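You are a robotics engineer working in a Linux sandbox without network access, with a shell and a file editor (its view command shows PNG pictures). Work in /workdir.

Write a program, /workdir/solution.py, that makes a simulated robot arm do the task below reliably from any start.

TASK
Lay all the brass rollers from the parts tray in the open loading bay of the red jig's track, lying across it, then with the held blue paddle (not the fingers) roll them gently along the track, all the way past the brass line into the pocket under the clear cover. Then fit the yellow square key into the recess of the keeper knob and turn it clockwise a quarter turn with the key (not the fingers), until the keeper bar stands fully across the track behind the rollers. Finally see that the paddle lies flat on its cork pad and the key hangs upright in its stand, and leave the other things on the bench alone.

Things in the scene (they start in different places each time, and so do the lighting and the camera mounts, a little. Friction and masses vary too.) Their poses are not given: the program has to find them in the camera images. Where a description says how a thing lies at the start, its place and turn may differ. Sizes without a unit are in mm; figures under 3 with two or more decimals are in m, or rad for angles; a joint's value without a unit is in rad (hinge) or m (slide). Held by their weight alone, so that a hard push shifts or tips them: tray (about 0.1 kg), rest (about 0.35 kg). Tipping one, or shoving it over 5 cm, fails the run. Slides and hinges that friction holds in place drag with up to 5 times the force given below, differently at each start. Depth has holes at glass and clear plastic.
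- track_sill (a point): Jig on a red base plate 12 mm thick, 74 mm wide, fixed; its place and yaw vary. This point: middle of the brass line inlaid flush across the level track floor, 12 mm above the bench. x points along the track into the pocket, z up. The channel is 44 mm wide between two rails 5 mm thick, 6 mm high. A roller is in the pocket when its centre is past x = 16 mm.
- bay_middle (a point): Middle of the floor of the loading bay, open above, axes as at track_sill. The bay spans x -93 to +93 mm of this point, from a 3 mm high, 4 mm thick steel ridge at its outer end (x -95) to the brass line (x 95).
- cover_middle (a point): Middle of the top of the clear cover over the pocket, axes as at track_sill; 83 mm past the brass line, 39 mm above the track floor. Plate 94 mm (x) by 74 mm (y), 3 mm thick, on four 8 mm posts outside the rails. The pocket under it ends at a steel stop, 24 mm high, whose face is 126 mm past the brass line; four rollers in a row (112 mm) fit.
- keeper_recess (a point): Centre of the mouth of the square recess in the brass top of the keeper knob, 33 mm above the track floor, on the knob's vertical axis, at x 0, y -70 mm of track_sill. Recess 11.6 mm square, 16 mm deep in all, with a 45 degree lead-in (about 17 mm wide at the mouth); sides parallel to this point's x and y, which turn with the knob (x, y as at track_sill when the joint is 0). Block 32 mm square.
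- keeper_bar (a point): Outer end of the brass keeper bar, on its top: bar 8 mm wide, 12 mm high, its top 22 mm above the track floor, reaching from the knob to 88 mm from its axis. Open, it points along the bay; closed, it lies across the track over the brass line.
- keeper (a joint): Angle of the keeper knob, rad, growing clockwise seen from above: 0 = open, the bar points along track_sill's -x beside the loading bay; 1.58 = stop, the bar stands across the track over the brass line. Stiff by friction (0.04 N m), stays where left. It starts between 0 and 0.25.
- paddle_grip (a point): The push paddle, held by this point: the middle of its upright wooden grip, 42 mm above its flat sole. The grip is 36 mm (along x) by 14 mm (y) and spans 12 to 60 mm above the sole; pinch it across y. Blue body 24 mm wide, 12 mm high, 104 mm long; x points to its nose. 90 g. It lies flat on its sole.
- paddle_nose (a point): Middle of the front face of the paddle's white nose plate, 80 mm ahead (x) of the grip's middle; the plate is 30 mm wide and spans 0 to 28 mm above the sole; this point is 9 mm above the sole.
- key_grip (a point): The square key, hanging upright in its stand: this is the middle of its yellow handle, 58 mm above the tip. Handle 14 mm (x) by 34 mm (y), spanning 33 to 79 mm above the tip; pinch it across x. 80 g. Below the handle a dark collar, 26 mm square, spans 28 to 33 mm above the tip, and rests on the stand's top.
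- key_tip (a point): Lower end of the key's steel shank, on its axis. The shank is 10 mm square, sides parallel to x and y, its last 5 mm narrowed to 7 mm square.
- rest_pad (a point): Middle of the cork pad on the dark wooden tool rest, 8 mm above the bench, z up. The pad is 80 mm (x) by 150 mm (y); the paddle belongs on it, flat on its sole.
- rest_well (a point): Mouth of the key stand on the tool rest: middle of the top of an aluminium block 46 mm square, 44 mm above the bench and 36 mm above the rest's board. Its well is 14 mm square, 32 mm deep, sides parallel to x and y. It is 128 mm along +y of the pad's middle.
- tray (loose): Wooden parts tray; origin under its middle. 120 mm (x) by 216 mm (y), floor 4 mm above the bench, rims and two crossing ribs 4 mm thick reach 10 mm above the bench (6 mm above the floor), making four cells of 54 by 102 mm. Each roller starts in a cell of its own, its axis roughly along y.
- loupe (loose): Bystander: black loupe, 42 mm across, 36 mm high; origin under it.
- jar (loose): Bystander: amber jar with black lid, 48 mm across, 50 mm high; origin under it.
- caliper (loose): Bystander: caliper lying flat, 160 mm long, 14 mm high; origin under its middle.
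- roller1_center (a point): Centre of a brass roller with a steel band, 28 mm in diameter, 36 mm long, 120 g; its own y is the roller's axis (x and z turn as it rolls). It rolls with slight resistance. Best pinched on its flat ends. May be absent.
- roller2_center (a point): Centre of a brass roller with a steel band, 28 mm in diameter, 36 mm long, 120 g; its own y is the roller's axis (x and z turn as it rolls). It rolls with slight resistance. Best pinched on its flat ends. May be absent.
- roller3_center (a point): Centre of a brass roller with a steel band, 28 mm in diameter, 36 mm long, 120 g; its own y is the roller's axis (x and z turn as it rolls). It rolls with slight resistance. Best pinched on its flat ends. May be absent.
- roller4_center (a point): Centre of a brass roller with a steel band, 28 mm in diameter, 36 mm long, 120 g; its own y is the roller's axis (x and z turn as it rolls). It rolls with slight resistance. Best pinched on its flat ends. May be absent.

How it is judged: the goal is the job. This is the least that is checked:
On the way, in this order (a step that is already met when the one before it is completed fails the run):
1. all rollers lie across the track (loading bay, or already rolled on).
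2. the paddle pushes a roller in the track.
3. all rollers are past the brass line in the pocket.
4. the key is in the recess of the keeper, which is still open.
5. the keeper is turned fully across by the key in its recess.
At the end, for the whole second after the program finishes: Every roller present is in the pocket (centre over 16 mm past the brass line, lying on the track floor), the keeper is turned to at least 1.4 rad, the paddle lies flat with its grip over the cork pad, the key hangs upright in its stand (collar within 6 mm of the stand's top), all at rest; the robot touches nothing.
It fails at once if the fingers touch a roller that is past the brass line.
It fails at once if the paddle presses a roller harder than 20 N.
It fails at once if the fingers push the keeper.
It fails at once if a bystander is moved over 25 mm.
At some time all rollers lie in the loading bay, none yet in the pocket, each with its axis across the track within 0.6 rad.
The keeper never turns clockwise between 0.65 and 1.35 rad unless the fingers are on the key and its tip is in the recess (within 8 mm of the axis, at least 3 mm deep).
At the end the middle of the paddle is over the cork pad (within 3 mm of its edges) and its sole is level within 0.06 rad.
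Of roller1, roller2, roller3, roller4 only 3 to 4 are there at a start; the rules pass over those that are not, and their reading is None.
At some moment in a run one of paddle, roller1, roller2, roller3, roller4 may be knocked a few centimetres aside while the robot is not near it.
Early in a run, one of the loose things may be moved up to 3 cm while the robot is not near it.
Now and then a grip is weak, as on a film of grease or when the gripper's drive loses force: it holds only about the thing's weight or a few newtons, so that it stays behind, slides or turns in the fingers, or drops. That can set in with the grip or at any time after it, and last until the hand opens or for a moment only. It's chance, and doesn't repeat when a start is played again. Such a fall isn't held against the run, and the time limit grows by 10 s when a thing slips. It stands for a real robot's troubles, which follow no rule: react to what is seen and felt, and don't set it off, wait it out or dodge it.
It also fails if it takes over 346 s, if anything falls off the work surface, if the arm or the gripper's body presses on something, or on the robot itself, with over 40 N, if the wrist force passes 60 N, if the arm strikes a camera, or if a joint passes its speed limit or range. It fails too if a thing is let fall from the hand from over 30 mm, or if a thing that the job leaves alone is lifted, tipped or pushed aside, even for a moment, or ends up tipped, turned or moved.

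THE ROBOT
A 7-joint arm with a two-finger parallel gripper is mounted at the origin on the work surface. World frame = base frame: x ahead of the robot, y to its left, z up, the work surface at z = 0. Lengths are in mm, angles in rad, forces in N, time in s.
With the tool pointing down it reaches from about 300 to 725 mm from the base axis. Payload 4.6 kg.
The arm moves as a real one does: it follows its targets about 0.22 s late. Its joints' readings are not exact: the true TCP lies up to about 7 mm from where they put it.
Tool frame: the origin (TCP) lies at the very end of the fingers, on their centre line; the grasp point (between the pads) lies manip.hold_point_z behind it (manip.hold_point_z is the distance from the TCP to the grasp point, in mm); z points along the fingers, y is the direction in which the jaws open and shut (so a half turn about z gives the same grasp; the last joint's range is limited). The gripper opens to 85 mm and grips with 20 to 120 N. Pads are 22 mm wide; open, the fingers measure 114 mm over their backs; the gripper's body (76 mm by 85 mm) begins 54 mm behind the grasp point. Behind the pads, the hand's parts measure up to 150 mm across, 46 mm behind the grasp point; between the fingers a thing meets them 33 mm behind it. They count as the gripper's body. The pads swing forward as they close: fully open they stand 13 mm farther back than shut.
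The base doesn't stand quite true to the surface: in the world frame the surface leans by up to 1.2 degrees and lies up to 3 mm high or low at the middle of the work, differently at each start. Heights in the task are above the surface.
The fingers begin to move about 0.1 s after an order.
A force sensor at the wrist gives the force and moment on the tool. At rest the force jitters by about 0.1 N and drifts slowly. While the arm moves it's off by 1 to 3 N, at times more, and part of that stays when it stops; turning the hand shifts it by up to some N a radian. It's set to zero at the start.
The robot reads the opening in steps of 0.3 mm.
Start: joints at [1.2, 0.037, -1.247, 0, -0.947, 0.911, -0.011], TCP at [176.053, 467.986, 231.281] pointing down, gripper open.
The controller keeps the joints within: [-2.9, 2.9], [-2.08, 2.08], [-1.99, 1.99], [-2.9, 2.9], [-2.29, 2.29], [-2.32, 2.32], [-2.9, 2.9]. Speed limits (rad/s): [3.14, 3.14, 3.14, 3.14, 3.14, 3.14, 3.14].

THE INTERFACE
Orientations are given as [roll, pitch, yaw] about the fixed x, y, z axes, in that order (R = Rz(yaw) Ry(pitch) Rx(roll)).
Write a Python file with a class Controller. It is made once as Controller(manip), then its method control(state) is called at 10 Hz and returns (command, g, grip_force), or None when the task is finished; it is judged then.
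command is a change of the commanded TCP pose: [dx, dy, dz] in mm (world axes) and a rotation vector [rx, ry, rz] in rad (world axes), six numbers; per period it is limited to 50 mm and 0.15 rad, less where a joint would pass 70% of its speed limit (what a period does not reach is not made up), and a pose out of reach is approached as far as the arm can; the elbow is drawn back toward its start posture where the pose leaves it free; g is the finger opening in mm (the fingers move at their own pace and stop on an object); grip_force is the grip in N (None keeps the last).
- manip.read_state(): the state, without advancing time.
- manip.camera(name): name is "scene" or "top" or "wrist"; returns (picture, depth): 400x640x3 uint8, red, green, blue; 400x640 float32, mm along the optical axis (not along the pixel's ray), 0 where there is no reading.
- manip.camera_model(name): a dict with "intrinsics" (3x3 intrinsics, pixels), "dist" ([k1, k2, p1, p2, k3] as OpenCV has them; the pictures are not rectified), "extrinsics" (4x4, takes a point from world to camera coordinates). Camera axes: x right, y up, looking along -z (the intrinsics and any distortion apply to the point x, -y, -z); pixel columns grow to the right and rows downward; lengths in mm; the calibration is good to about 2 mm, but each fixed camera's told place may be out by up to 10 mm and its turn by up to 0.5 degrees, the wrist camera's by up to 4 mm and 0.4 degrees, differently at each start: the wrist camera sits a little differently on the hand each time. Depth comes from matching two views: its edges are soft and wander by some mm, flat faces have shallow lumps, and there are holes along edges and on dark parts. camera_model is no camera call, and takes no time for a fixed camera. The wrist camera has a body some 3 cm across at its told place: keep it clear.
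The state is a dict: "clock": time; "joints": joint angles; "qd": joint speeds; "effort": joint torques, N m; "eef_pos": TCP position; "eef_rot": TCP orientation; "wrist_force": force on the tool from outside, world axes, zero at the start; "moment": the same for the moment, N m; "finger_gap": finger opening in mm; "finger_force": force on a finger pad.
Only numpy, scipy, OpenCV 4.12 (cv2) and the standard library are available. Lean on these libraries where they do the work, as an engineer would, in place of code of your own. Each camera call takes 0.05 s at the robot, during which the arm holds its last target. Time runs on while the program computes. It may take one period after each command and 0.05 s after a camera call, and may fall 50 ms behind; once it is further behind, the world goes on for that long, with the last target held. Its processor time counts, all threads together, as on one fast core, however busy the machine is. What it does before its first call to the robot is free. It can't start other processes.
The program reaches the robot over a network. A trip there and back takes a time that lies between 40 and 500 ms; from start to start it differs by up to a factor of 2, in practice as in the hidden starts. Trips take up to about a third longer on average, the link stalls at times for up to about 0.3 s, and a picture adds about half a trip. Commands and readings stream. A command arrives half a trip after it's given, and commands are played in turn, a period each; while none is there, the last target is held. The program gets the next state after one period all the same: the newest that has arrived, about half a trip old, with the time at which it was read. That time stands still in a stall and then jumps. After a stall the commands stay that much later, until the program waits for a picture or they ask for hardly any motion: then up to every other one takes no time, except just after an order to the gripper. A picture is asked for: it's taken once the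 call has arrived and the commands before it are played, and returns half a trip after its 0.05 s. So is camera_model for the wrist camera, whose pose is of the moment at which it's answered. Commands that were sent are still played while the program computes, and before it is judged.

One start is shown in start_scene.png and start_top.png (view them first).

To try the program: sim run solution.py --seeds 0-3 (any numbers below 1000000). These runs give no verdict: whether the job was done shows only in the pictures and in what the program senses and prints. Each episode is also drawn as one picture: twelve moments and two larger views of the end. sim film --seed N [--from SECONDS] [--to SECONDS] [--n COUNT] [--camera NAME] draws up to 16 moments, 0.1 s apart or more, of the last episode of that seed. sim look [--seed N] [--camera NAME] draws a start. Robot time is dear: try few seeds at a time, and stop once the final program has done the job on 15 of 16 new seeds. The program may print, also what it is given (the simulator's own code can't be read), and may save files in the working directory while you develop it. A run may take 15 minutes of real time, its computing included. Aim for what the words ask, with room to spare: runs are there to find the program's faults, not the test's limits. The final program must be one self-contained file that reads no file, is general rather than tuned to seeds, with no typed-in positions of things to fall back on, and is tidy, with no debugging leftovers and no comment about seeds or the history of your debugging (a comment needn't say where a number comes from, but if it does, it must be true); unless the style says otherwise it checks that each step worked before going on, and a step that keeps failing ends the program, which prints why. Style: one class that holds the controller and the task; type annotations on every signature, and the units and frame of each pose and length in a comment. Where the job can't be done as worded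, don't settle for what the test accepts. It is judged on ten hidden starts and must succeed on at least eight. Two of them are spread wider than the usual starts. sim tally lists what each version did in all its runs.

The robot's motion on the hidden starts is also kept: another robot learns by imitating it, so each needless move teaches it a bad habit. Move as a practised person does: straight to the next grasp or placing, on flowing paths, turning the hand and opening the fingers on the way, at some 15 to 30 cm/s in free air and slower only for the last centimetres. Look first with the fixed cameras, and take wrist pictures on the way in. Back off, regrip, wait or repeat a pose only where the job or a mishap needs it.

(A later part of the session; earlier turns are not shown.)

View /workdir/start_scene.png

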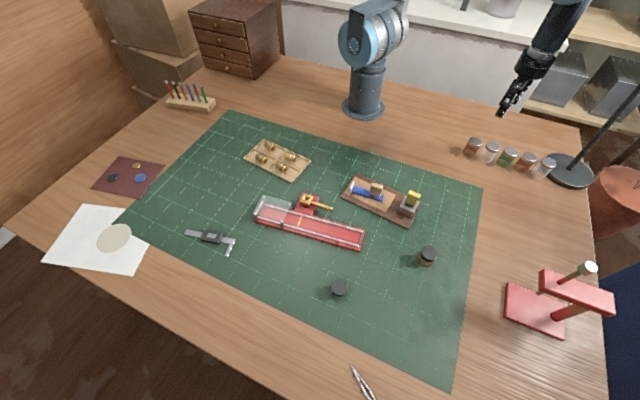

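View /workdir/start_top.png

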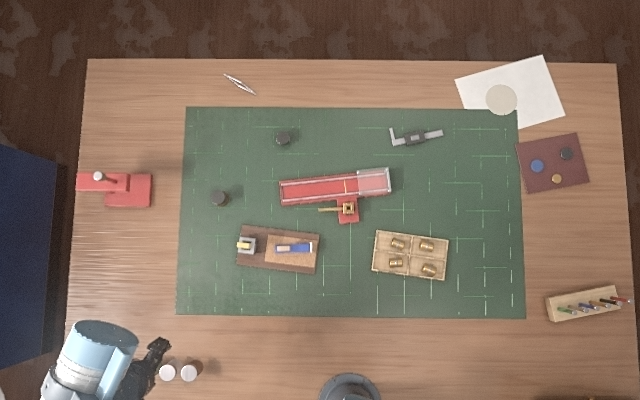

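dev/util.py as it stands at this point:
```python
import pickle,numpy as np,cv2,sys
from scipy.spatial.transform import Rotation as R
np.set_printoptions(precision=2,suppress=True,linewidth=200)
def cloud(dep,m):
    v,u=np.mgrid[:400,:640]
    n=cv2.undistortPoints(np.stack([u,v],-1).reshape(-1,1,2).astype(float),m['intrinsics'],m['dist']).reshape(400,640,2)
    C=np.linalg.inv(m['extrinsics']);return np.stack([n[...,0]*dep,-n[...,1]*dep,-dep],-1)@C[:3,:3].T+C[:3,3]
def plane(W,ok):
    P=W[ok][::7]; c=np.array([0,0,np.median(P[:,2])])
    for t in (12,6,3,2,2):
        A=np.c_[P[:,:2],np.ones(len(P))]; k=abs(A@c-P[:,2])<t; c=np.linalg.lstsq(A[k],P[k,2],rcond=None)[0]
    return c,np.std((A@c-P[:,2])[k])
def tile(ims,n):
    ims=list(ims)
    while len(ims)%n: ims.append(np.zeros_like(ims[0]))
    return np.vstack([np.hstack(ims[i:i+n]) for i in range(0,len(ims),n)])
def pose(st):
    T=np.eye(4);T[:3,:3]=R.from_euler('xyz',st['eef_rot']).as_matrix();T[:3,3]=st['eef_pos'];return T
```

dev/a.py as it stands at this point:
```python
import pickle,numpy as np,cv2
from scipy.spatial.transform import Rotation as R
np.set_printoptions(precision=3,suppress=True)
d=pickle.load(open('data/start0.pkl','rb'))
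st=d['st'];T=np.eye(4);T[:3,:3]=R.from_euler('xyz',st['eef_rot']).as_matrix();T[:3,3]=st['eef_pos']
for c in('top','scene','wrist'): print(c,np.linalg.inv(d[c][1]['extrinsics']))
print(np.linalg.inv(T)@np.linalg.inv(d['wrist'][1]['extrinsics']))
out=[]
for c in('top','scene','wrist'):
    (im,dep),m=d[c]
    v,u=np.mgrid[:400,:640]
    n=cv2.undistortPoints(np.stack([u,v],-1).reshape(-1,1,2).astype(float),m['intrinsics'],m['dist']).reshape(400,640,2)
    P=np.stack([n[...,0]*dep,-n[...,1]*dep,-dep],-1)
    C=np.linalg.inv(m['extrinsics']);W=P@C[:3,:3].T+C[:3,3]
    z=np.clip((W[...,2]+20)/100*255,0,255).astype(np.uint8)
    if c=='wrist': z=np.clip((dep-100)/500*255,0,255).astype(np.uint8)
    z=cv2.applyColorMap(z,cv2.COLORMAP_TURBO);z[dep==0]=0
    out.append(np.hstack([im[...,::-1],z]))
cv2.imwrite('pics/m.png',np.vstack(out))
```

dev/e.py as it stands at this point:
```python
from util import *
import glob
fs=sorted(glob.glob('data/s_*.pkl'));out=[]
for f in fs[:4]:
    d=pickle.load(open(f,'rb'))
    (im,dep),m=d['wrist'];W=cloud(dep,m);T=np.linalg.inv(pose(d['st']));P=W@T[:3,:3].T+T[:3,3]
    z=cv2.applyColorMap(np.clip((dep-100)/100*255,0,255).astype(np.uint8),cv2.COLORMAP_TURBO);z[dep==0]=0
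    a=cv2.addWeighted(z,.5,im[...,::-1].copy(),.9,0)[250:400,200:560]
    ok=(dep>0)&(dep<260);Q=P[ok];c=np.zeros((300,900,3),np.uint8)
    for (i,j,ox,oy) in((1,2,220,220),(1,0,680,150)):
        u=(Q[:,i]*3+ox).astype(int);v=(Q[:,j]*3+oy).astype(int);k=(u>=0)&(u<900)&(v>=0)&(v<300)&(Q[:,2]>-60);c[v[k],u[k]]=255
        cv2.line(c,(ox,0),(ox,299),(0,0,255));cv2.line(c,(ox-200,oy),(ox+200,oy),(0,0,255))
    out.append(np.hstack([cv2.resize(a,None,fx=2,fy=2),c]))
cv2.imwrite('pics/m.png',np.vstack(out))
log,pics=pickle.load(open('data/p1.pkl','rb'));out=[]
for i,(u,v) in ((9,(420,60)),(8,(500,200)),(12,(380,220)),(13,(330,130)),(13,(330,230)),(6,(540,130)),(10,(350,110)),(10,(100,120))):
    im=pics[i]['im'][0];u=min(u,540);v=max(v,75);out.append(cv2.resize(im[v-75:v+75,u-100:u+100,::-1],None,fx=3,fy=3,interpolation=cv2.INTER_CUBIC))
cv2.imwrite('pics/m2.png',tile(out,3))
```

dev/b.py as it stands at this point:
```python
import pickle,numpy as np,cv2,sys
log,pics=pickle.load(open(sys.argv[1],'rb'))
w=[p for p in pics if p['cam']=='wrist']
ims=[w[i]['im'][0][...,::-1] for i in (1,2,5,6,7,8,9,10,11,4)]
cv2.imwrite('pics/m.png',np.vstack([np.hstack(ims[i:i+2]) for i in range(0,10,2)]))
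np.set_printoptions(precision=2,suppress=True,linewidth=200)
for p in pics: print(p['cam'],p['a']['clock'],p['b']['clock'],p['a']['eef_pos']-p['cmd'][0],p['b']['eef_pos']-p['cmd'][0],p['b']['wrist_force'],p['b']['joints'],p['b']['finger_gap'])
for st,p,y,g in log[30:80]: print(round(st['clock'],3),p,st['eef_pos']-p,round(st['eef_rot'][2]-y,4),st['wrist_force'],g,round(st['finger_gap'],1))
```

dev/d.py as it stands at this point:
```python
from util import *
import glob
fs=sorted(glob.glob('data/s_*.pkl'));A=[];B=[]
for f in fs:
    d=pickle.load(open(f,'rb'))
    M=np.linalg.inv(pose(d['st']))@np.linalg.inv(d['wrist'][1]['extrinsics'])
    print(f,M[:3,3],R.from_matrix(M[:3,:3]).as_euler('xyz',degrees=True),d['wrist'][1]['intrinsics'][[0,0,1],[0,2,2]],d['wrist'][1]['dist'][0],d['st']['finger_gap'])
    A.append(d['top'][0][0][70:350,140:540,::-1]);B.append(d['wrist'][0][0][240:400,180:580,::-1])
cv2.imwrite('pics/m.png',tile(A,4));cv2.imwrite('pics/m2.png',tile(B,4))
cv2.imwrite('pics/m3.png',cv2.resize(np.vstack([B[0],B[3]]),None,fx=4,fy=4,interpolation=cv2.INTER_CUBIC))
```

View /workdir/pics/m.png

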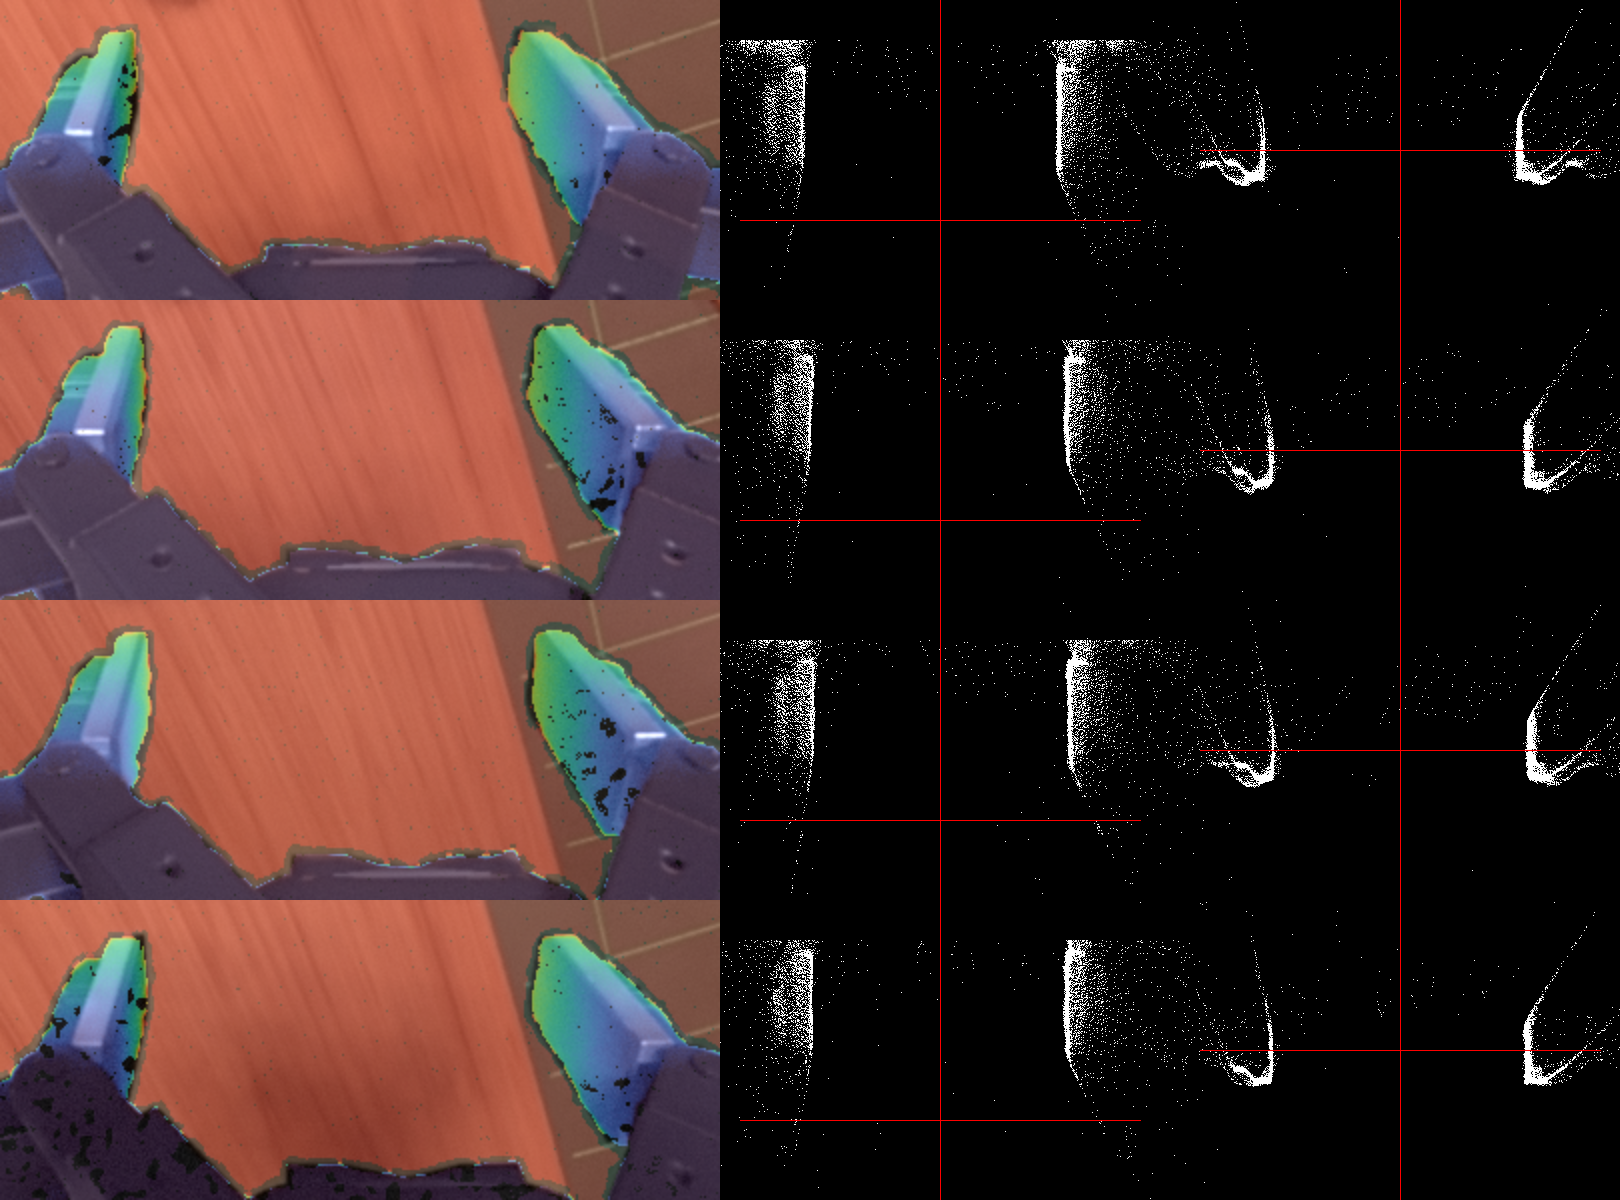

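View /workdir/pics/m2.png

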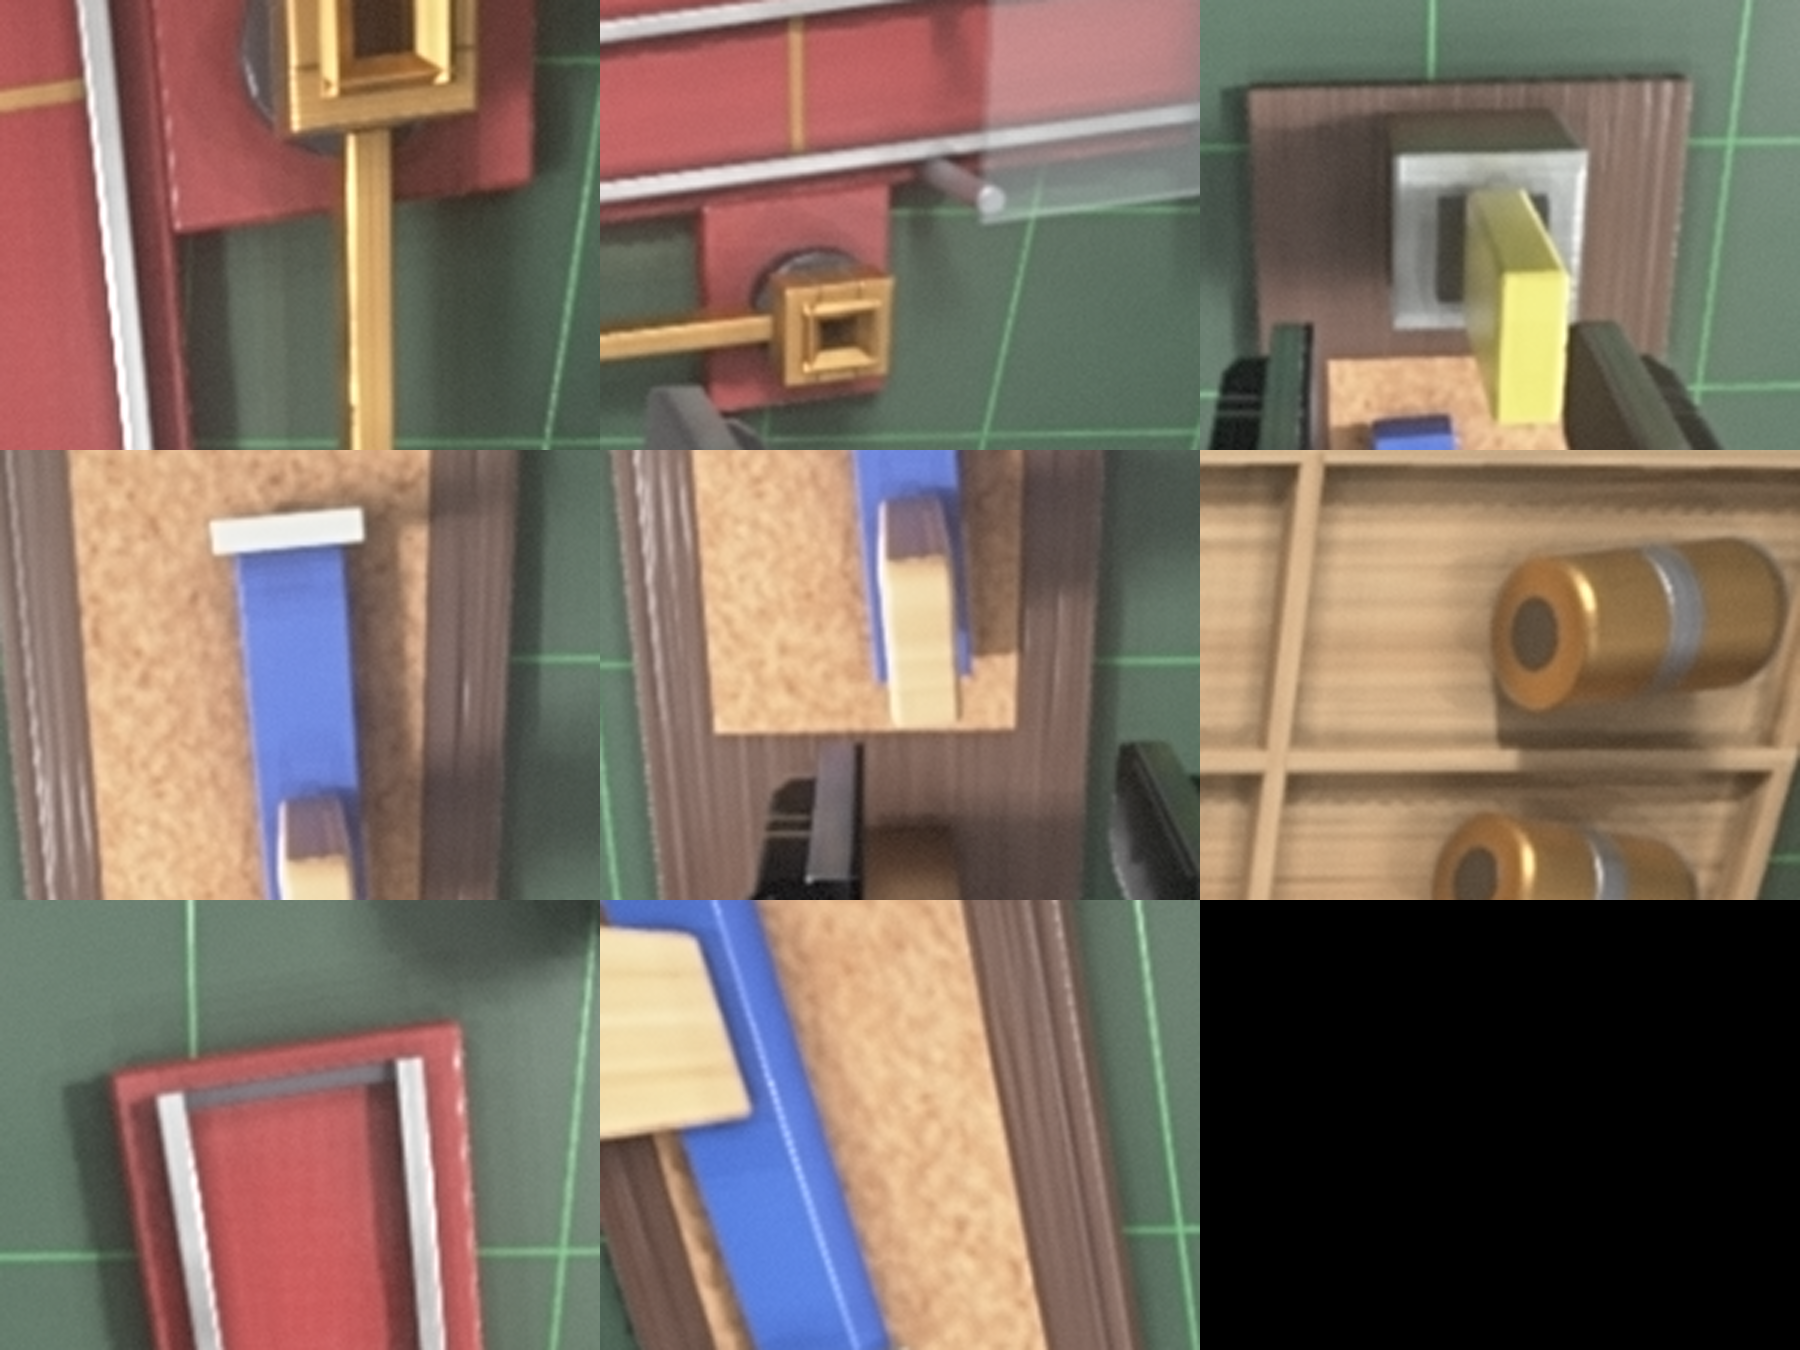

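```bash
cd /workdir; cat > dev/f.py <<'E'
from util import *
log,pics=pickle.load(open('data/p1.pkl','rb'))
def ortho(i,c,yaw,H,size=(400,220),s=3):
    p=pics[i];im,dep=p['im'];m=p['model'];W=cloud(dep,m);ok=(dep>0)&(abs(W[...,2])<60);pl,_=plane(W,ok)
    v,u=np.mgrid[:size[1]*s,:size[0]*s];x=u/s-size[0]/2;y=-(v/s-size[1]/2)
    X=c[0]+x*np.cos(yaw)-y*np.sin(yaw);Y=c[1]+x*np.sin(yaw)+y*np.cos(yaw);Z=X*pl[0]+Y*pl[1]+pl[2]+H
    P=np.stack([X,Y,Z],-1)@m['extrinsics'][:3,:3].T+m['extrinsics'][:3,3];P*= [1,-1,-1]
    uv=cv2.projectPoints(P.reshape(-1,3),np.zeros(3),np.zeros(3),m['intrinsics'],m['dist'])[0].reshape(*u.shape,2).astype(np.float32)
    o=cv2.remap(im,uv,None,cv2.INTER_CUBIC)[...,::-1].copy()
    for k in range(-200,201,20):
        a=int((k+size[0]/2)*s);cv2.line(o,(a,0),(a,12),(255,255,255));cv2.putText(o,str(k),(a-10,24),0,.35,(255,255,255));cv2.line(o,(a,size[1]*s//2-4),(a,size[1]*s//2+4),(0,255,255))
        a=int((-k+size[1]/2)*s);cv2.line(o,(0,a),(12,a),(255,255,255));cv2.putText(o,str(k),(14,a+3),0,.35,(255,255,255));cv2.line(o,(size[0]*s//2-4,a),(size[0]*s//2+4,a),(0,255,255))
    return o,W,W[...,2]-W[...,0]*pl[0]-W[...,1]*pl[1]-pl[2]
o,W,h=ortho(8,(0,0),0,12); sill=W[153,465]; e=W[179,256]; yaw=np.arctan2(*(sill-e)[1::-1]);print(sill,yaw)
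a,W,h=ortho(8,sill,yaw,12,(440,220))
o,W,h=ortho(13,(0,0),0,12); c=W[140,315];print(c)
b,W,h=ortho(13,c,np.pi/2,8,(440,150))
print('paddle col',h[70:260:4,333].round(0))
o,W,h=ortho(9,(0,0),0,12);print('knob row',h[15,390:510:2].round(0));print(h[0:80:2,418].round(0))
cv2.imwrite('pics/m.png',np.vstack([a,b]))
E
python3 dev/f.py
```

View /workdir/pics/m.png

```text
[705.15  14.07  17.24] -1.4448221301405608
[506.54 171.53  25.72]
paddle col [  9.  10.  36.  36.  31.  19.  19.  18.  19.  20.  20.  20.  21.  20.  19.  18.  19.  18.  19.  19.  19.  19.  19.  20.  19.  22.  33.  42.  51.  58.  64.  67.  68.  68.  68.  68.  68.  67.  67.
  67.  67.  67.  67. 247.  62.   8.   6.   6.]
knob row [ 12.  11.  11.  10.  17.  24.  29.  28.  30.  27.  30.  32.  37.  39.  40.  41.  41.  41.  41.  41.  44.  45.  42.  38.  31.  28.  29.  28.  29.  30.  30.  31.  34.  36.  40.  41.  43.  42.  44.
  44.  43.  41.  40.  38. 229.  15.  11.  10.  12.  11.  11.  11.  11.   6.   0.  -1.  -0.   0.  -1.   1.]
[41. 41. 41. 41. 42. 40. 42. 41. 41. 42. 41. 40. 41. 41. 41. 42. 41. 40. 40. 41. 40. 39. 37. 31. 26. 14. 10. 10. 11. 10. 11. 11. 10. 10. 11.  8.  2. -1.  0. -0.]
```

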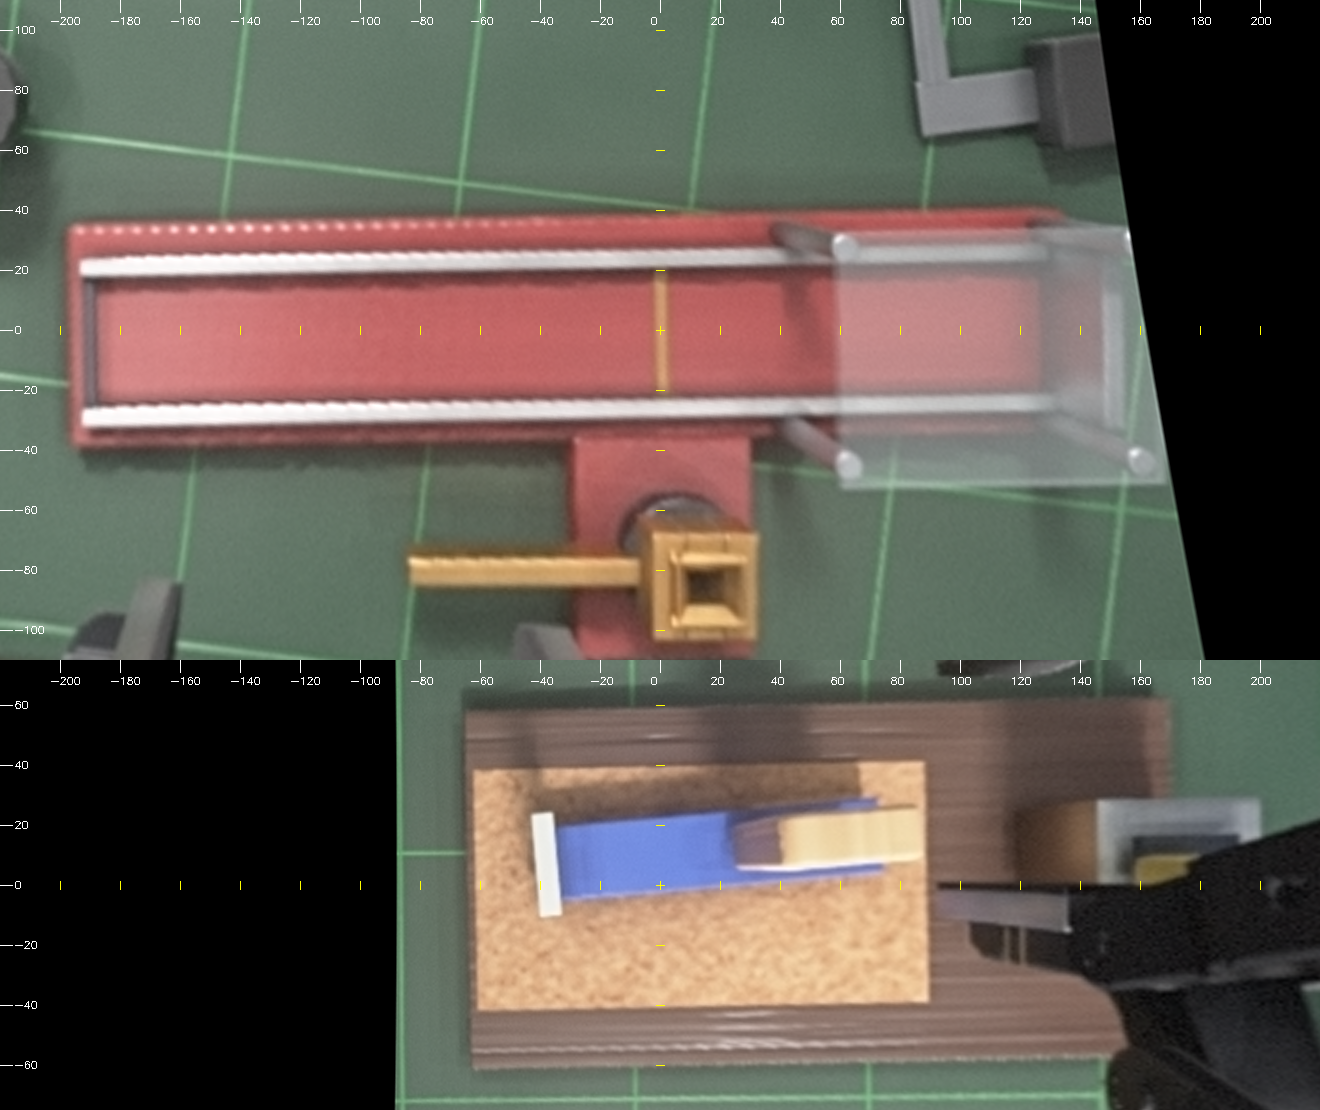

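```bash
cd /workdir; cat > solution.py <<'E'
"""Load the rollers into the jig, roll them home with the paddle, lock them in with the key.

Lengths are in mm, angles in rad, forces in N, moments in N m, times in s. A pose is a 4x4
matrix that takes a thing's own frame to the world frame, unless its comment names another.
A height is measured from the bench along the bench's normal. The things' own frames:
  jig     track_sill: x along the track into the pocket, z up from the track floor
  keeper  keeper_recess: the bar points along -x
  rest    rest_pad: the key stand lies along +y
  paddle  on the sole under the grip's middle, x toward the nose
  key     key_tip, z up the shank, x across the thin side of the handle
  roller  its centre, y along its axis, z as nearly up as can be
The fixed cameras find the things roughly; the wrist camera, set true against the fingers,
fits each thing's shape to its depth picture on the way in.
"""
from collections import Counter
from collections.abc import Callable, Generator, Sequence
from itertools import product
from typing import Any

import cv2
import numpy as np
from scipy.optimize import least_squares
from scipy.spatial.transform import Rotation

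Array = np.ndarray
View = dict[str, Any]
Command = tuple[Array, float, float]
Steps = Generator[Command, None, Any]

# Shapes as boxes (x0, x1, y0, y1, z0, z1), mm, each in its thing's own frame.
BOXES = {
    "jig": [(-197, 137, -37, 37, -12, 0), (-30, 30, -100, -30, -12, 0), (-192, -188, -22, 22, -4, 3),
            (-192, 130, 22, 27, -4, 6), (-192, 130, -27, -22, -4, 6)],
    "keeper": [(-16, 16, -16, 16, -30, -3), (-88, 0, -4, 4, -23, -11)],
    "rest": [(-60, 60, -77.5, 155.5, -8, 0), (-23, 23, 105, 151, -4, 36)],
    "paddle": [(-26, 76, -12, 12, 0, 12), (74, 80, -15, 15, 0, 28), (-18, 18, -7, 7, 6, 60)],
    "key": [(-7, 7, -17, 17, 33, 79), (-13, 13, -13, 13, 28, 33), (-5, 5, -5, 5, 5, 30),
            (-3.5, 3.5, -3.5, 3.5, 0, 8)],
}
ROLLER_RADIUS, ROLLER_LENGTH = 14.0, 36.0  # mm
FLOOR_HEIGHT, PAD_HEIGHT = 12.0, 8.0  # track floor and cork pad, mm above the bench
RECESS = (0.0, -70.0, 33.0)  # mm, jig frame
WELL = (0.0, 128.0, 36.0)  # mm, rest frame
KEY_SEATED = 28.0  # depth of the key's tip in the well with the collar down, mm
KEY_ENGAGED = 13.0  # depth of the key's tip in the recess for turning, mm
KEY_PLAY = 0.177  # turn of the 10 mm shank in the 11.6 mm recess before it drives, rad
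KEEPER_STOP, KEEPER_SHUT = 1.58, 1.5  # rad
NOSE_X, PADDLE_MIDDLE_X = 80.0, 28.0  # mm, paddle frame
STOP_X, COVER_X, POCKET_X = 126.0, 36.0, 19.0  # mm, jig frame; POCKET_X lets the bar pass
FIRST_SLOT_X, SLOT_PITCH = -48.0, 31.0  # where rollers are laid, mm, jig frame
SOLE_LIFT = 6.0  # paddle's sole over the track floor while it pushes, mm

PERIOD = 0.1  # s
FAST, SLOW, PUSHING = 280.0, 50.0, 55.0  # mm/s
ACCELERATION = 700.0  # mm/s^2
TURN_RATE = 1.3  # rad/s
INNER_REACH = 350.0  # paths keep this far from the base axis, mm
BUMP_FORCE = 22.0  # N
GRIP_FORCE = {"roller": 50.0, "paddle": 90.0, "key": 90.0}  # N
MAX_FAILURES = 5  # of one step
POINTING_DOWN = np.diag([1.0, -1.0, -1.0, 1.0])  # half turn about x
MOVE_FLAT, MOVE_LEVEL, MOVE_FREE = (0, 1, 5), (0, 1, 2, 5), (0, 1, 2, 3, 4, 5)  # of x y z rx ry rz


class Controller:
    """Perception, motion and the job, which runs as a generator of 10 Hz commands."""

    def __init__(self, manip: Any) -> None:
        cv2.setNumThreads(1)
        self.manip = manip
        self.boxes = {name: np.array(boxes, float) for name, boxes in BOXES.items()}
        self.skins = {name: self._sample_skin(name) for name in (*BOXES, "roller")}
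        self.lenses: dict[str, dict[str, Array]] = {}
        self.state: dict[str, Any] = {}
        self.target = np.eye(4)  # commanded TCP pose, world
        self.gap, self.grip_force = 85.0, 50.0  # commanded, mm and N
        self.mount = np.eye(4)  # wrist camera (OpenCV axes) in the tool frame
        self.bench = np.zeros(3)  # z = a x + b y + c, mm, world, as the wrist camera last saw it
        self.poses: dict[str, Array] = {}  # jig, keeper, rest, paddle, key as last seen, world
        self.rollers: list[Array] = []  # poses of the rollers that are not in the hand, world
        self.roller_count = 0
        self.holding: str | None = None
        self.held = np.eye(4)  # pose of the held thing in the tool frame
        self.held_width = 0.0  # mm between the pads
        self.way_out: list[Array] = []  # TCP points, world, that the next travel starts through
        self.checked = False
        self.job = self._run()

    def control(self, state: dict[str, Any]) -> Command | None:
        self.state = state
        return next(self.job, None)

    # ------------------------------------------------------------------ the job

    def _run(self) -> Steps:
        failures: Counter[str] = Counter()
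        self.target = self._tool_pose(self.state)
        try:
            self._survey()
        except RuntimeError as trouble:
            print(f"Stopped: {trouble}")
            return
        while step := self._next_step():
            try:
                yield from step()
            except RuntimeError as trouble:
                name = step.__name__.strip("_").replace("_", " ")
                failures[name] += 1
                print(f"{self.state['clock']:.1f} s, {name}: {trouble}")
                yield from self._halt()
                if failures[name] >= MAX_FAILURES:
                    print(f"Stopped: '{name}' failed {MAX_FAILURES} times")
                    return
        print("Done: rollers in the pocket, keeper shut, paddle and key put away")

    def _next_step(self) -> Callable[[], Steps] | None:
        """Choose what to do from what was last seen, so that a mishap just redoes its part."""
        places = [self._roller_place(roller) for roller in self.rollers]
        loaded = "loose" not in places and len(places) >= self.roller_count
        home = loaded and "bay" not in places
        shut = self._keeper_angle() > KEEPER_SHUT
        if self.holding == "roller":
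            return self._lay_roller
        if self.holding == "paddle":
            usable = loaded and not home and not shut and self._held_true()
            return self._push_rollers if usable else self._stow_paddle
        if self.holding == "key":
            return self._turn_keeper if home and not shut and self._held_true() else self._stow_key
        if "paddle" not in self.poses or "key" not in self.poses:
            return self._search
        if not shut:
            if not loaded:
                return self._fetch_roller if "loose" in places else self._search
            return self._fetch_key if home and self._paddle_stowed() else self._fetch_paddle
        if not self._key_stowed():
            return self._fetch_key
        if not self._paddle_stowed():
            return self._fetch_paddle
        return None if self.checked else self._check_rest

    def _fetch_roller(self) -> Steps:
        def nearest(point: Array) -> Array | None:  # point: mm, world
            loose = [roller for roller in self.rollers if self._roller_place(roller) == "loose"]
            return min(loose, key=lambda roller: np.linalg.norm(roller[:3, 3] - point), default=None)

        expected = nearest(self.target[:3, 3])
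        view = yield from self._look_at("roller", expected, 62.0)
        roller = nearest(expected[:3, 3])
        if roller is None or self._match(view, "roller", roller)[0] < 0.4:
            raise RuntimeError("the roller is not where it was")
        self.rollers = [other for other in self.rollers if other is not roller]
        yield from self._grasp(view, "roller", roller)

    def _lay_roller(self) -> Steps:
        if abs(self.held[1, 1]) < 0.9 and abs(self.held[2, 1]) > 0.3:
            yield from self._tip_roller_over()
            return
        yield from self._carry_over(self._free_slot(), 50.0)
        slot = self._free_slot()
        yield from self._set_down(slot)
        self.rollers.append(slot)

    def _tip_roller_over(self) -> Steps:
        """Lay a roller that was gripped standing on its end down on the spot."""
        standing = self.target @ self.held
        lean = self.target[:3, 2]
        lying = self._level(standing[:3, 3], self._height(standing[:3, 3]) - 3.0,
                            np.arctan2(lean[1], lean[0]) + np.pi / 2)
        self.held = self.held @ self._pose(turn=(0, self._roll_to_level(), 0))
        yield from self._carry_over(lying, 30.0)
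        yield from self._set_down(lying)
        self.rollers.append(lying)

    def _fetch_paddle(self) -> Steps:
        yield from self._fetch_tool("paddle", 70.0)

    def _fetch_key(self) -> Steps:
        yield from self._fetch_tool("key", 70.0)

    def _fetch_tool(self, name: str, standoff: float) -> Steps:  # standoff: mm over the grasp
        self.checked = False
        step = self._next_step()
        view = yield from self._look_at(name, self.poses[name], standoff)
        if name not in self.poses or self._match(view, name, self.poses[name])[0] < 0.25:
            self.poses.pop(name, None)
            raise RuntimeError(f"the {name} is not where it was")
        if self._next_step() == step:
            yield from self._grasp(view, name, self.poses[name])

    def _push_rollers(self) -> Steps:
        def paddle_at(nose_x: float) -> Array:  # nose_x: mm, jig frame; paddle pose, world
            return self.poses["jig"] @ self._pose((nose_x - NOSE_X, 0.0, SOLE_LIFT))

        def behind_rollers() -> float:  # nose's x, mm, jig frame
            return min(self._in_jig(roller)[0, 3] for roller in self.rollers) - ROLLER_RADIUS - 8.0

        yield from self._carry_over(paddle_at(behind_rollers()), 45.0)
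        if self._next_step() != self._push_rollers:
            return
        start = self._tool_for(paddle_at(behind_rollers()))
        end_x = min(STOP_X - 2 * ROLLER_RADIUS * self.roller_count - 3.5, COVER_X - 6.0)
        end = self._tool_for(paddle_at(end_x))
        yield from self._glide([start[:3, 3] + 25.0 * self._up()], start, finish=10.0)
        yield from self._glide([], end, speed=PUSHING, finish=25.0, finish_speed=25.0, limit=12.0)
        self.rollers = [self.poses["jig"] @ self._pose((end_x + ROLLER_RADIUS * (2 * k + 1), 0, ROLLER_RADIUS))
                        for k in range(self.roller_count)]
        self.way_out = [end[:3, 3] + self.poses["jig"][:3, :3] @ (-12.0, 0.0, 30.0)]
        yield from self._look()
        if any(self._roller_place(roller) != "pocket" for roller in self.rollers):
            raise RuntimeError("a roller is short of the pocket")

    def _stow_paddle(self) -> Steps:
        def on_pad() -> Array:  # paddle pose, world, nose away from the key stand
            return self.poses["rest"] @ self._pose((0.0, PADDLE_MIDDLE_X - 5.0, 0.0), (0, 0, -np.pi / 2))

        yield from self._carry_over(on_pad(), 45.0)
        yield from self._set_down(on_pad())
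        self.poses["paddle"] = on_pad()

    def _turn_keeper(self) -> Steps:
        def in_recess() -> Array:  # key pose, world, its tip in the mouth
            turned = [self.poses["keeper"] @ self._pose(turn=(0, 0, k * np.pi / 2)) for k in range(4)]
            return min(turned, key=lambda key: abs(self._wrist_turn(self._tool_for(key))))

        yield from self._carry_over(in_recess(), 25.0)
        if self._next_step() != self._turn_keeper:
            return
        yield from self._insert(in_recess(), KEY_ENGAGED)
        yield from self._twist(KEEPER_STOP - self._keeper_angle() + KEY_PLAY)
        yield from self._look()
        if self._keeper_angle() < KEEPER_SHUT + 0.03:
            yield from self._twist(KEEPER_STOP - self._keeper_angle())
            yield from self._look()
        if self._keeper_angle() < KEEPER_SHUT:
            yield from self._release()
            raise RuntimeError("the keeper did not turn all the way")

    def _stow_key(self) -> Steps:
        def in_well() -> Array:  # key pose, world, its tip in the mouth
            turned = [self.poses["rest"] @ self._pose(WELL, (0, 0, k * np.pi / 2)) for k in range(4)]
            return min(turned, key=lambda key: self._effort(self._tool_for(key)))

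        yield from self._carry_over(in_well(), 25.0)
        yield from self._insert(in_well(), KEY_SEATED - 1.0)
        yield from self._release()

    def _check_rest(self) -> Steps:
        """Rise clear and see that the paddle and the key are where they belong."""
        over = self.poses["rest"] @ self._pose((0.0, 75.0, 165.0), (0, 0, -np.pi / 2)) @ POINTING_DOWN
        yield from self._travel(over)
        view = yield from self._look()
        for name in ("paddle", "key"):
            if name not in self.poses or self._match(view, name, self.poses[name])[0] < 0.15:
                self.poses.pop(name, None)
                raise RuntimeError(f"the {name} is not on the rest")
        self.checked = True

    def _search(self) -> Steps:
        """Find what was dropped or knocked away: from above first, then with the arm aside."""
        def found() -> bool:
            return self._next_step() != self._search

        here = self.target[:3, 3]
        yield from self._travel(self._level(here, 190.0, self._yaw(self.target)) @ POINTING_DOWN)
        yield from self._look()
        if not found():
            self._spot_missing()
        if not found():
            aside = np.arctan2(here[1], here[0]) - 0.8 * np.sign(here[1])
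            spot = 450.0 * np.array([np.cos(aside), np.sin(aside)])
            yield from self._travel(self._level(spot, 220.0, aside) @ POINTING_DOWN)
            yield from self._look()
            self._spot_missing()
        if not found():
            raise RuntimeError("a roller or a tool is nowhere to be seen")

    # ------------------------------------------------------------------ where things stand

    def _in_jig(self, pose: Array) -> Array:  # world -> jig frame
        return np.linalg.inv(self.poses["jig"]) @ pose

    def _roller_place(self, roller: Array) -> str:  # roller: pose, world
        local = self._in_jig(roller)
        x, y, z = local[:3, 3]
        if not (-180.0 < x < STOP_X and abs(y) < 16.0 and abs(z - ROLLER_RADIUS) < 8.0):
            return "loose"
        if x > POCKET_X:
            return "pocket"
        across = abs(local[1, 1]) > np.cos(0.3) and abs(local[2, 1]) < 0.1 and abs(y) < 6.5
        return "bay" if across or x > -6.0 else "loose"  # the fingers keep off near the line

    def _free_slot(self) -> Array:  # roller pose, world
        taken = [local[0, 3] for local in map(self._in_jig, self.rollers) if abs(local[1, 3]) < 40.0]
        for x in (*np.arange(FIRST_SLOT_X, -171.0, -1.0), *np.arange(FIRST_SLOT_X, -19.0)):
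            if all(abs(x - other) >= SLOT_PITCH for other in taken):
                return self.poses["jig"] @ self._pose((x, 0.0, ROLLER_RADIUS))
        raise RuntimeError("no room is left in the bay")

    def _keeper_angle(self) -> float:  # rad, clockwise from open
        return -self._yaw(self._in_jig(self.poses["keeper"]))

    def _paddle_stowed(self) -> bool:
        local = np.linalg.inv(self.poses["rest"]) @ self.poses["paddle"]
        x, y, z = self._apply(local, np.array([PADDLE_MIDDLE_X, 0.0, 0.0]))
        return abs(x) < 28.0 and abs(y) < 45.0 and abs(z) < 3.0 and local[2, 2] > np.cos(0.05)

    def _key_stowed(self) -> bool:
        local = np.linalg.inv(self.poses["rest"]) @ self.poses["key"]
        off = self._apply(local, np.array([0.0, 0.0, KEY_SEATED])) - WELL
        return np.hypot(off[0], off[1]) < 6.0 and abs(off[2]) < 3.5 and local[2, 2] > np.cos(0.2)

    def _held_true(self) -> bool:
        """Whether the paddle or key sits in the fingers well enough to work with."""
        grip = (0.0, 0.0, 42.0 if self.holding == "paddle" else 58.0)
        off = self._apply(self.held, np.array(grip)) + (0.0, 0.0, self.manip.hold_point_z)
        return -self.held[2, 2] > np.cos(0.2) and np.linalg.norm(off) < 12.0

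    # ------------------------------------------------------------------ handling

    def _grasps(self, name: str, pose: Array) -> list[tuple[Array, float, float]]:
        """Ways to hold a thing at pose (world): TCP pose (world), width (mm), how awkward."""
        def lean(angle: float) -> Array:
            return POINTING_DOWN @ self._pose(turn=(0, angle, 0))

        quarter = self._pose(turn=(0, 0, np.pi / 2))
        if name == "roller" and abs(pose[2, 1]) > 0.8:
            upright = self._level(pose[:3, 3], self._height(pose[:3, 3]), 0.0)
            return [(upright @ self._pose(turn=(0, 0, yaw)) @ lean(-np.pi / 4) @ self._pose((0, 0, 5.0)),
                     2 * ROLLER_RADIUS, 0.0) for yaw in np.arange(8) * np.pi / 4]
        if name == "roller":
            low = pose @ self._pose((0.0, 0.0, -6.0))
            ways = [(low @ lean(angle), ROLLER_LENGTH, abs(angle) * 3) for angle in (0.0, 0.4, -0.4)]
            ways += [(low @ self._pose((x, 0, 2.0)) @ POINTING_DOWN, ROLLER_LENGTH, 1.5) for x in (6.0, -6.0)]
            ways += [(low @ quarter @ POINTING_DOWN, 2 * ROLLER_RADIUS, 3.0)]
        elif pose[2, 2] > 0.7:
            grip = self._pose((0.0, 0.0, (42.0 if name == "paddle" else 58.0) - self.manip.hold_point_z))
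            ways = [(pose @ grip @ (POINTING_DOWN if name == "paddle" else quarter @ POINTING_DOWN), 14.0, 0.0)]
        else:
            # Toppled: lean the hand halfway, so that it leans the other way once the thing is upright.
            grip = pose @ self._pose((0.0, 0.0, 40.0 if name == "paddle" else 54.0))
            widths = (14.0, 36.0) if name == "paddle" else (34.0, 14.0)
            side = max(range(4), key=lambda k: (grip @ np.linalg.matrix_power(quarter, k))[2, 0])
            tool = grip @ np.linalg.matrix_power(quarter, side) @ lean(np.pi / 4)
            lowest = min(self._height(self._apply(tool, np.array([x, 0.0, 0.0]))) for x in (11.0, -11.0))
            ways = [(tool @ self._pose((0.0, 0.0, depth)), widths[side % 2], 0.3 * k)
                    for k, depth in enumerate(min((lowest - 2.0) * 1.4, 8.0) - 2.0 * np.arange(8))]
            return ways
        half = self._pose(turn=(0, 0, np.pi))
        return ways + [(tool @ half, width, awkward) for tool, width, awkward in ways]

    def _wrist_turn(self, tool: Array) -> float:  # tool: TCP pose, world; rad from facing outward
        turn = self._split(tool)[2] - np.arctan2(tool[1, 3], tool[0, 3])
        return float(np.arctan2(np.sin(turn), np.cos(turn)))

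    def _effort(self, tool: Array) -> float:
        """How hard a TCP pose (world) is to take up; the job's own poses face ahead or right."""
        tilt_x, tilt_y, yaw = self._split(tool)
        return abs(yaw + 0.9) + np.hypot(tilt_x, tilt_y) + 10.0 * (abs(self._wrist_turn(tool)) > 2.7)

    def _clashes(self, points: Array, tool: Array, gap: float) -> int:
        """Count the points (mm, world) in the way of the hand at a TCP pose (world) and gap (mm)."""
        local = self._apply(np.linalg.inv(tool), points)
        parts = [(-12, 12, gap / 2, gap / 2 + 8.5, -14, -1), (-12, 12, gap / 2, gap / 2 + 15, -52, -14),
                 (-21, 21, 0, gap / 2 + 38, -110, -52), (-42, 42, 0, 48, -250, -73), (40, 110, 0, 45, -170, -120)]
        local[:, 1] = np.abs(local[:, 1])
        return int(np.sum(self._box_distance(np.array(parts, float), local) < 0.5))

    def _look_at(self, name: str, pose: Array, standoff: float) -> Steps:
        """Travel to standoff (mm) over the grasp of a thing at pose (world) and look."""
        tool, width, _ = min(self._grasps(name, pose), key=lambda way: self._effort(way[0]) + way[2])
        yaw = self._split(tool)[2]
        over = self._level(tool[:3, 3], self._height(tool[:3, 3]) + standoff, yaw) @ POINTING_DOWN
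        yield from self._travel(over, gap=width + (16.0 if name == "roller" else 26.0))
        return (yield from self._look())

    def _grasp(self, view: View, name: str, pose: Array) -> Steps:
        """Come down on a thing at pose (world), close on it and check that it is held."""
        points = view["points"][view["scene"] & (view["height"] > 2.0)][::3]
        points = points[np.linalg.norm(points - pose[:3, 3], axis=1) < 220.0]
        points = points[self._distance(name, pose, points) > 4.0]
        ways = [(tool, width, width + room, self._effort(tool) + awkward + 3.0 / room)
                for tool, width, awkward in self._grasps(name, pose)
                for room in ((16.0, 7.0) if name == "roller" else (26.0, 8.0))]
        best = (np.inf, *ways[0][:3])
        for tool, width, gap, cost in sorted(ways, key=lambda way: way[3]):
            if cost < best[0]:
                cost += 0.5 * max(self._clashes(points, tool, gap) - 3, 0)
                best = min(best, (cost, tool, width, gap), key=lambda way: way[0])
        _, tool, width, self.gap = best
        lined_up = tool[:3, 3] - tool[:3, 2] * (50.0 if name == "key" else 35.0)
        yield from self._glide([lined_up], tool, finish=8.0)
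        yield from self._settle(4.0)
        self.gap, self.grip_force = max(width - 12.0, 0.0), GRIP_FORCE[name]
        gaps = [self.state["finger_gap"]]
        for _ in range(15):
            yield from self._wait(1)
            gaps.append(self.state["finger_gap"])
            if gaps[-1] < gaps[0] - 2.0 and abs(gaps[-1] - gaps[-2]) < 0.7:
                break
        self.way_out = [tool[:3, 3] + 32.0 * self._up()]
        if abs(gaps[-1] - width) > 3.5:
            self.gap = gaps[0]
            yield from self._wait(4)
            raise RuntimeError(f"the fingers closed to {gaps[-1]:.0f} mm, not {width:.0f} mm")
        self.holding, self.held_width = name, gaps[-1]
        self.held = np.linalg.inv(tool) @ pose

    def _tool_for(self, pose: Array) -> Array:
        """TCP pose (world) that brings the held thing to pose (world)."""
        if self.holding != "roller":
            return pose @ np.linalg.inv(self.held)
        held = self.held @ self._pose(turn=(0, self._roll_to_level(), 0))
        tools = [pose @ self._pose(turn=(0, 0, yaw)) @ np.linalg.inv(held) for yaw in (0.0, np.pi)]
        return min(tools, key=self._effort)

    def _roll_to_level(self) -> float:  # rad about the held roller's axis that puts the hand on top
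        return float(np.arctan2(-self.held[2, 0], -self.held[2, 2]))

    def _carry_over(self, pose: Array, standoff: float) -> Steps:
        """Carry the held thing to standoff (mm) over pose (world) and look."""
        over = self._tool_for(pose)
        over[:3, 3] += standoff * self._up()
        yield from self._travel(over)
        yield from self._look()

    def _set_down(self, pose: Array) -> Steps:
        """Lower the held thing to just over pose (world) and let go."""
        tool = self._tool_for(pose)
        tool[:3, 3] += 0.8 * self._up()
        yield from self._glide([tool[:3, 3] + 28.0 * self._up()], tool, finish=10.0, finish_speed=35.0)
        yield from self._settle(2.5)
        yield from self._release()

    def _release(self) -> Steps:
        if self.holding != "roller":
            self.poses[self.holding] = self.target @ self.held
        self.gap = self.held_width + (9.0 if self.holding == "roller" else 20.0)
        self.way_out = [self.target[:3, 3] - self.target[:3, 2] * (45.0 if self.holding == "key" else 32.0)]
        self.holding = None
        for _ in range(12):
            yield from self._wait(1)
            if self.state["finger_gap"] > self.held_width + 3.0:
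                return
        raise RuntimeError("the fingers did not open")

    def _side_step(self, force: Array) -> Array:
        """Move (mm, world) that gives way to the level part of a force (N, world)."""
        side = force - self._up() * (force @ self._up())
        size = np.linalg.norm(side)
        return side * min(0.03 * max(size - 2.0, 0.0), 0.5) / max(size, 1e-6)

    def _insert(self, mouth: Array, depth: float) -> Steps:
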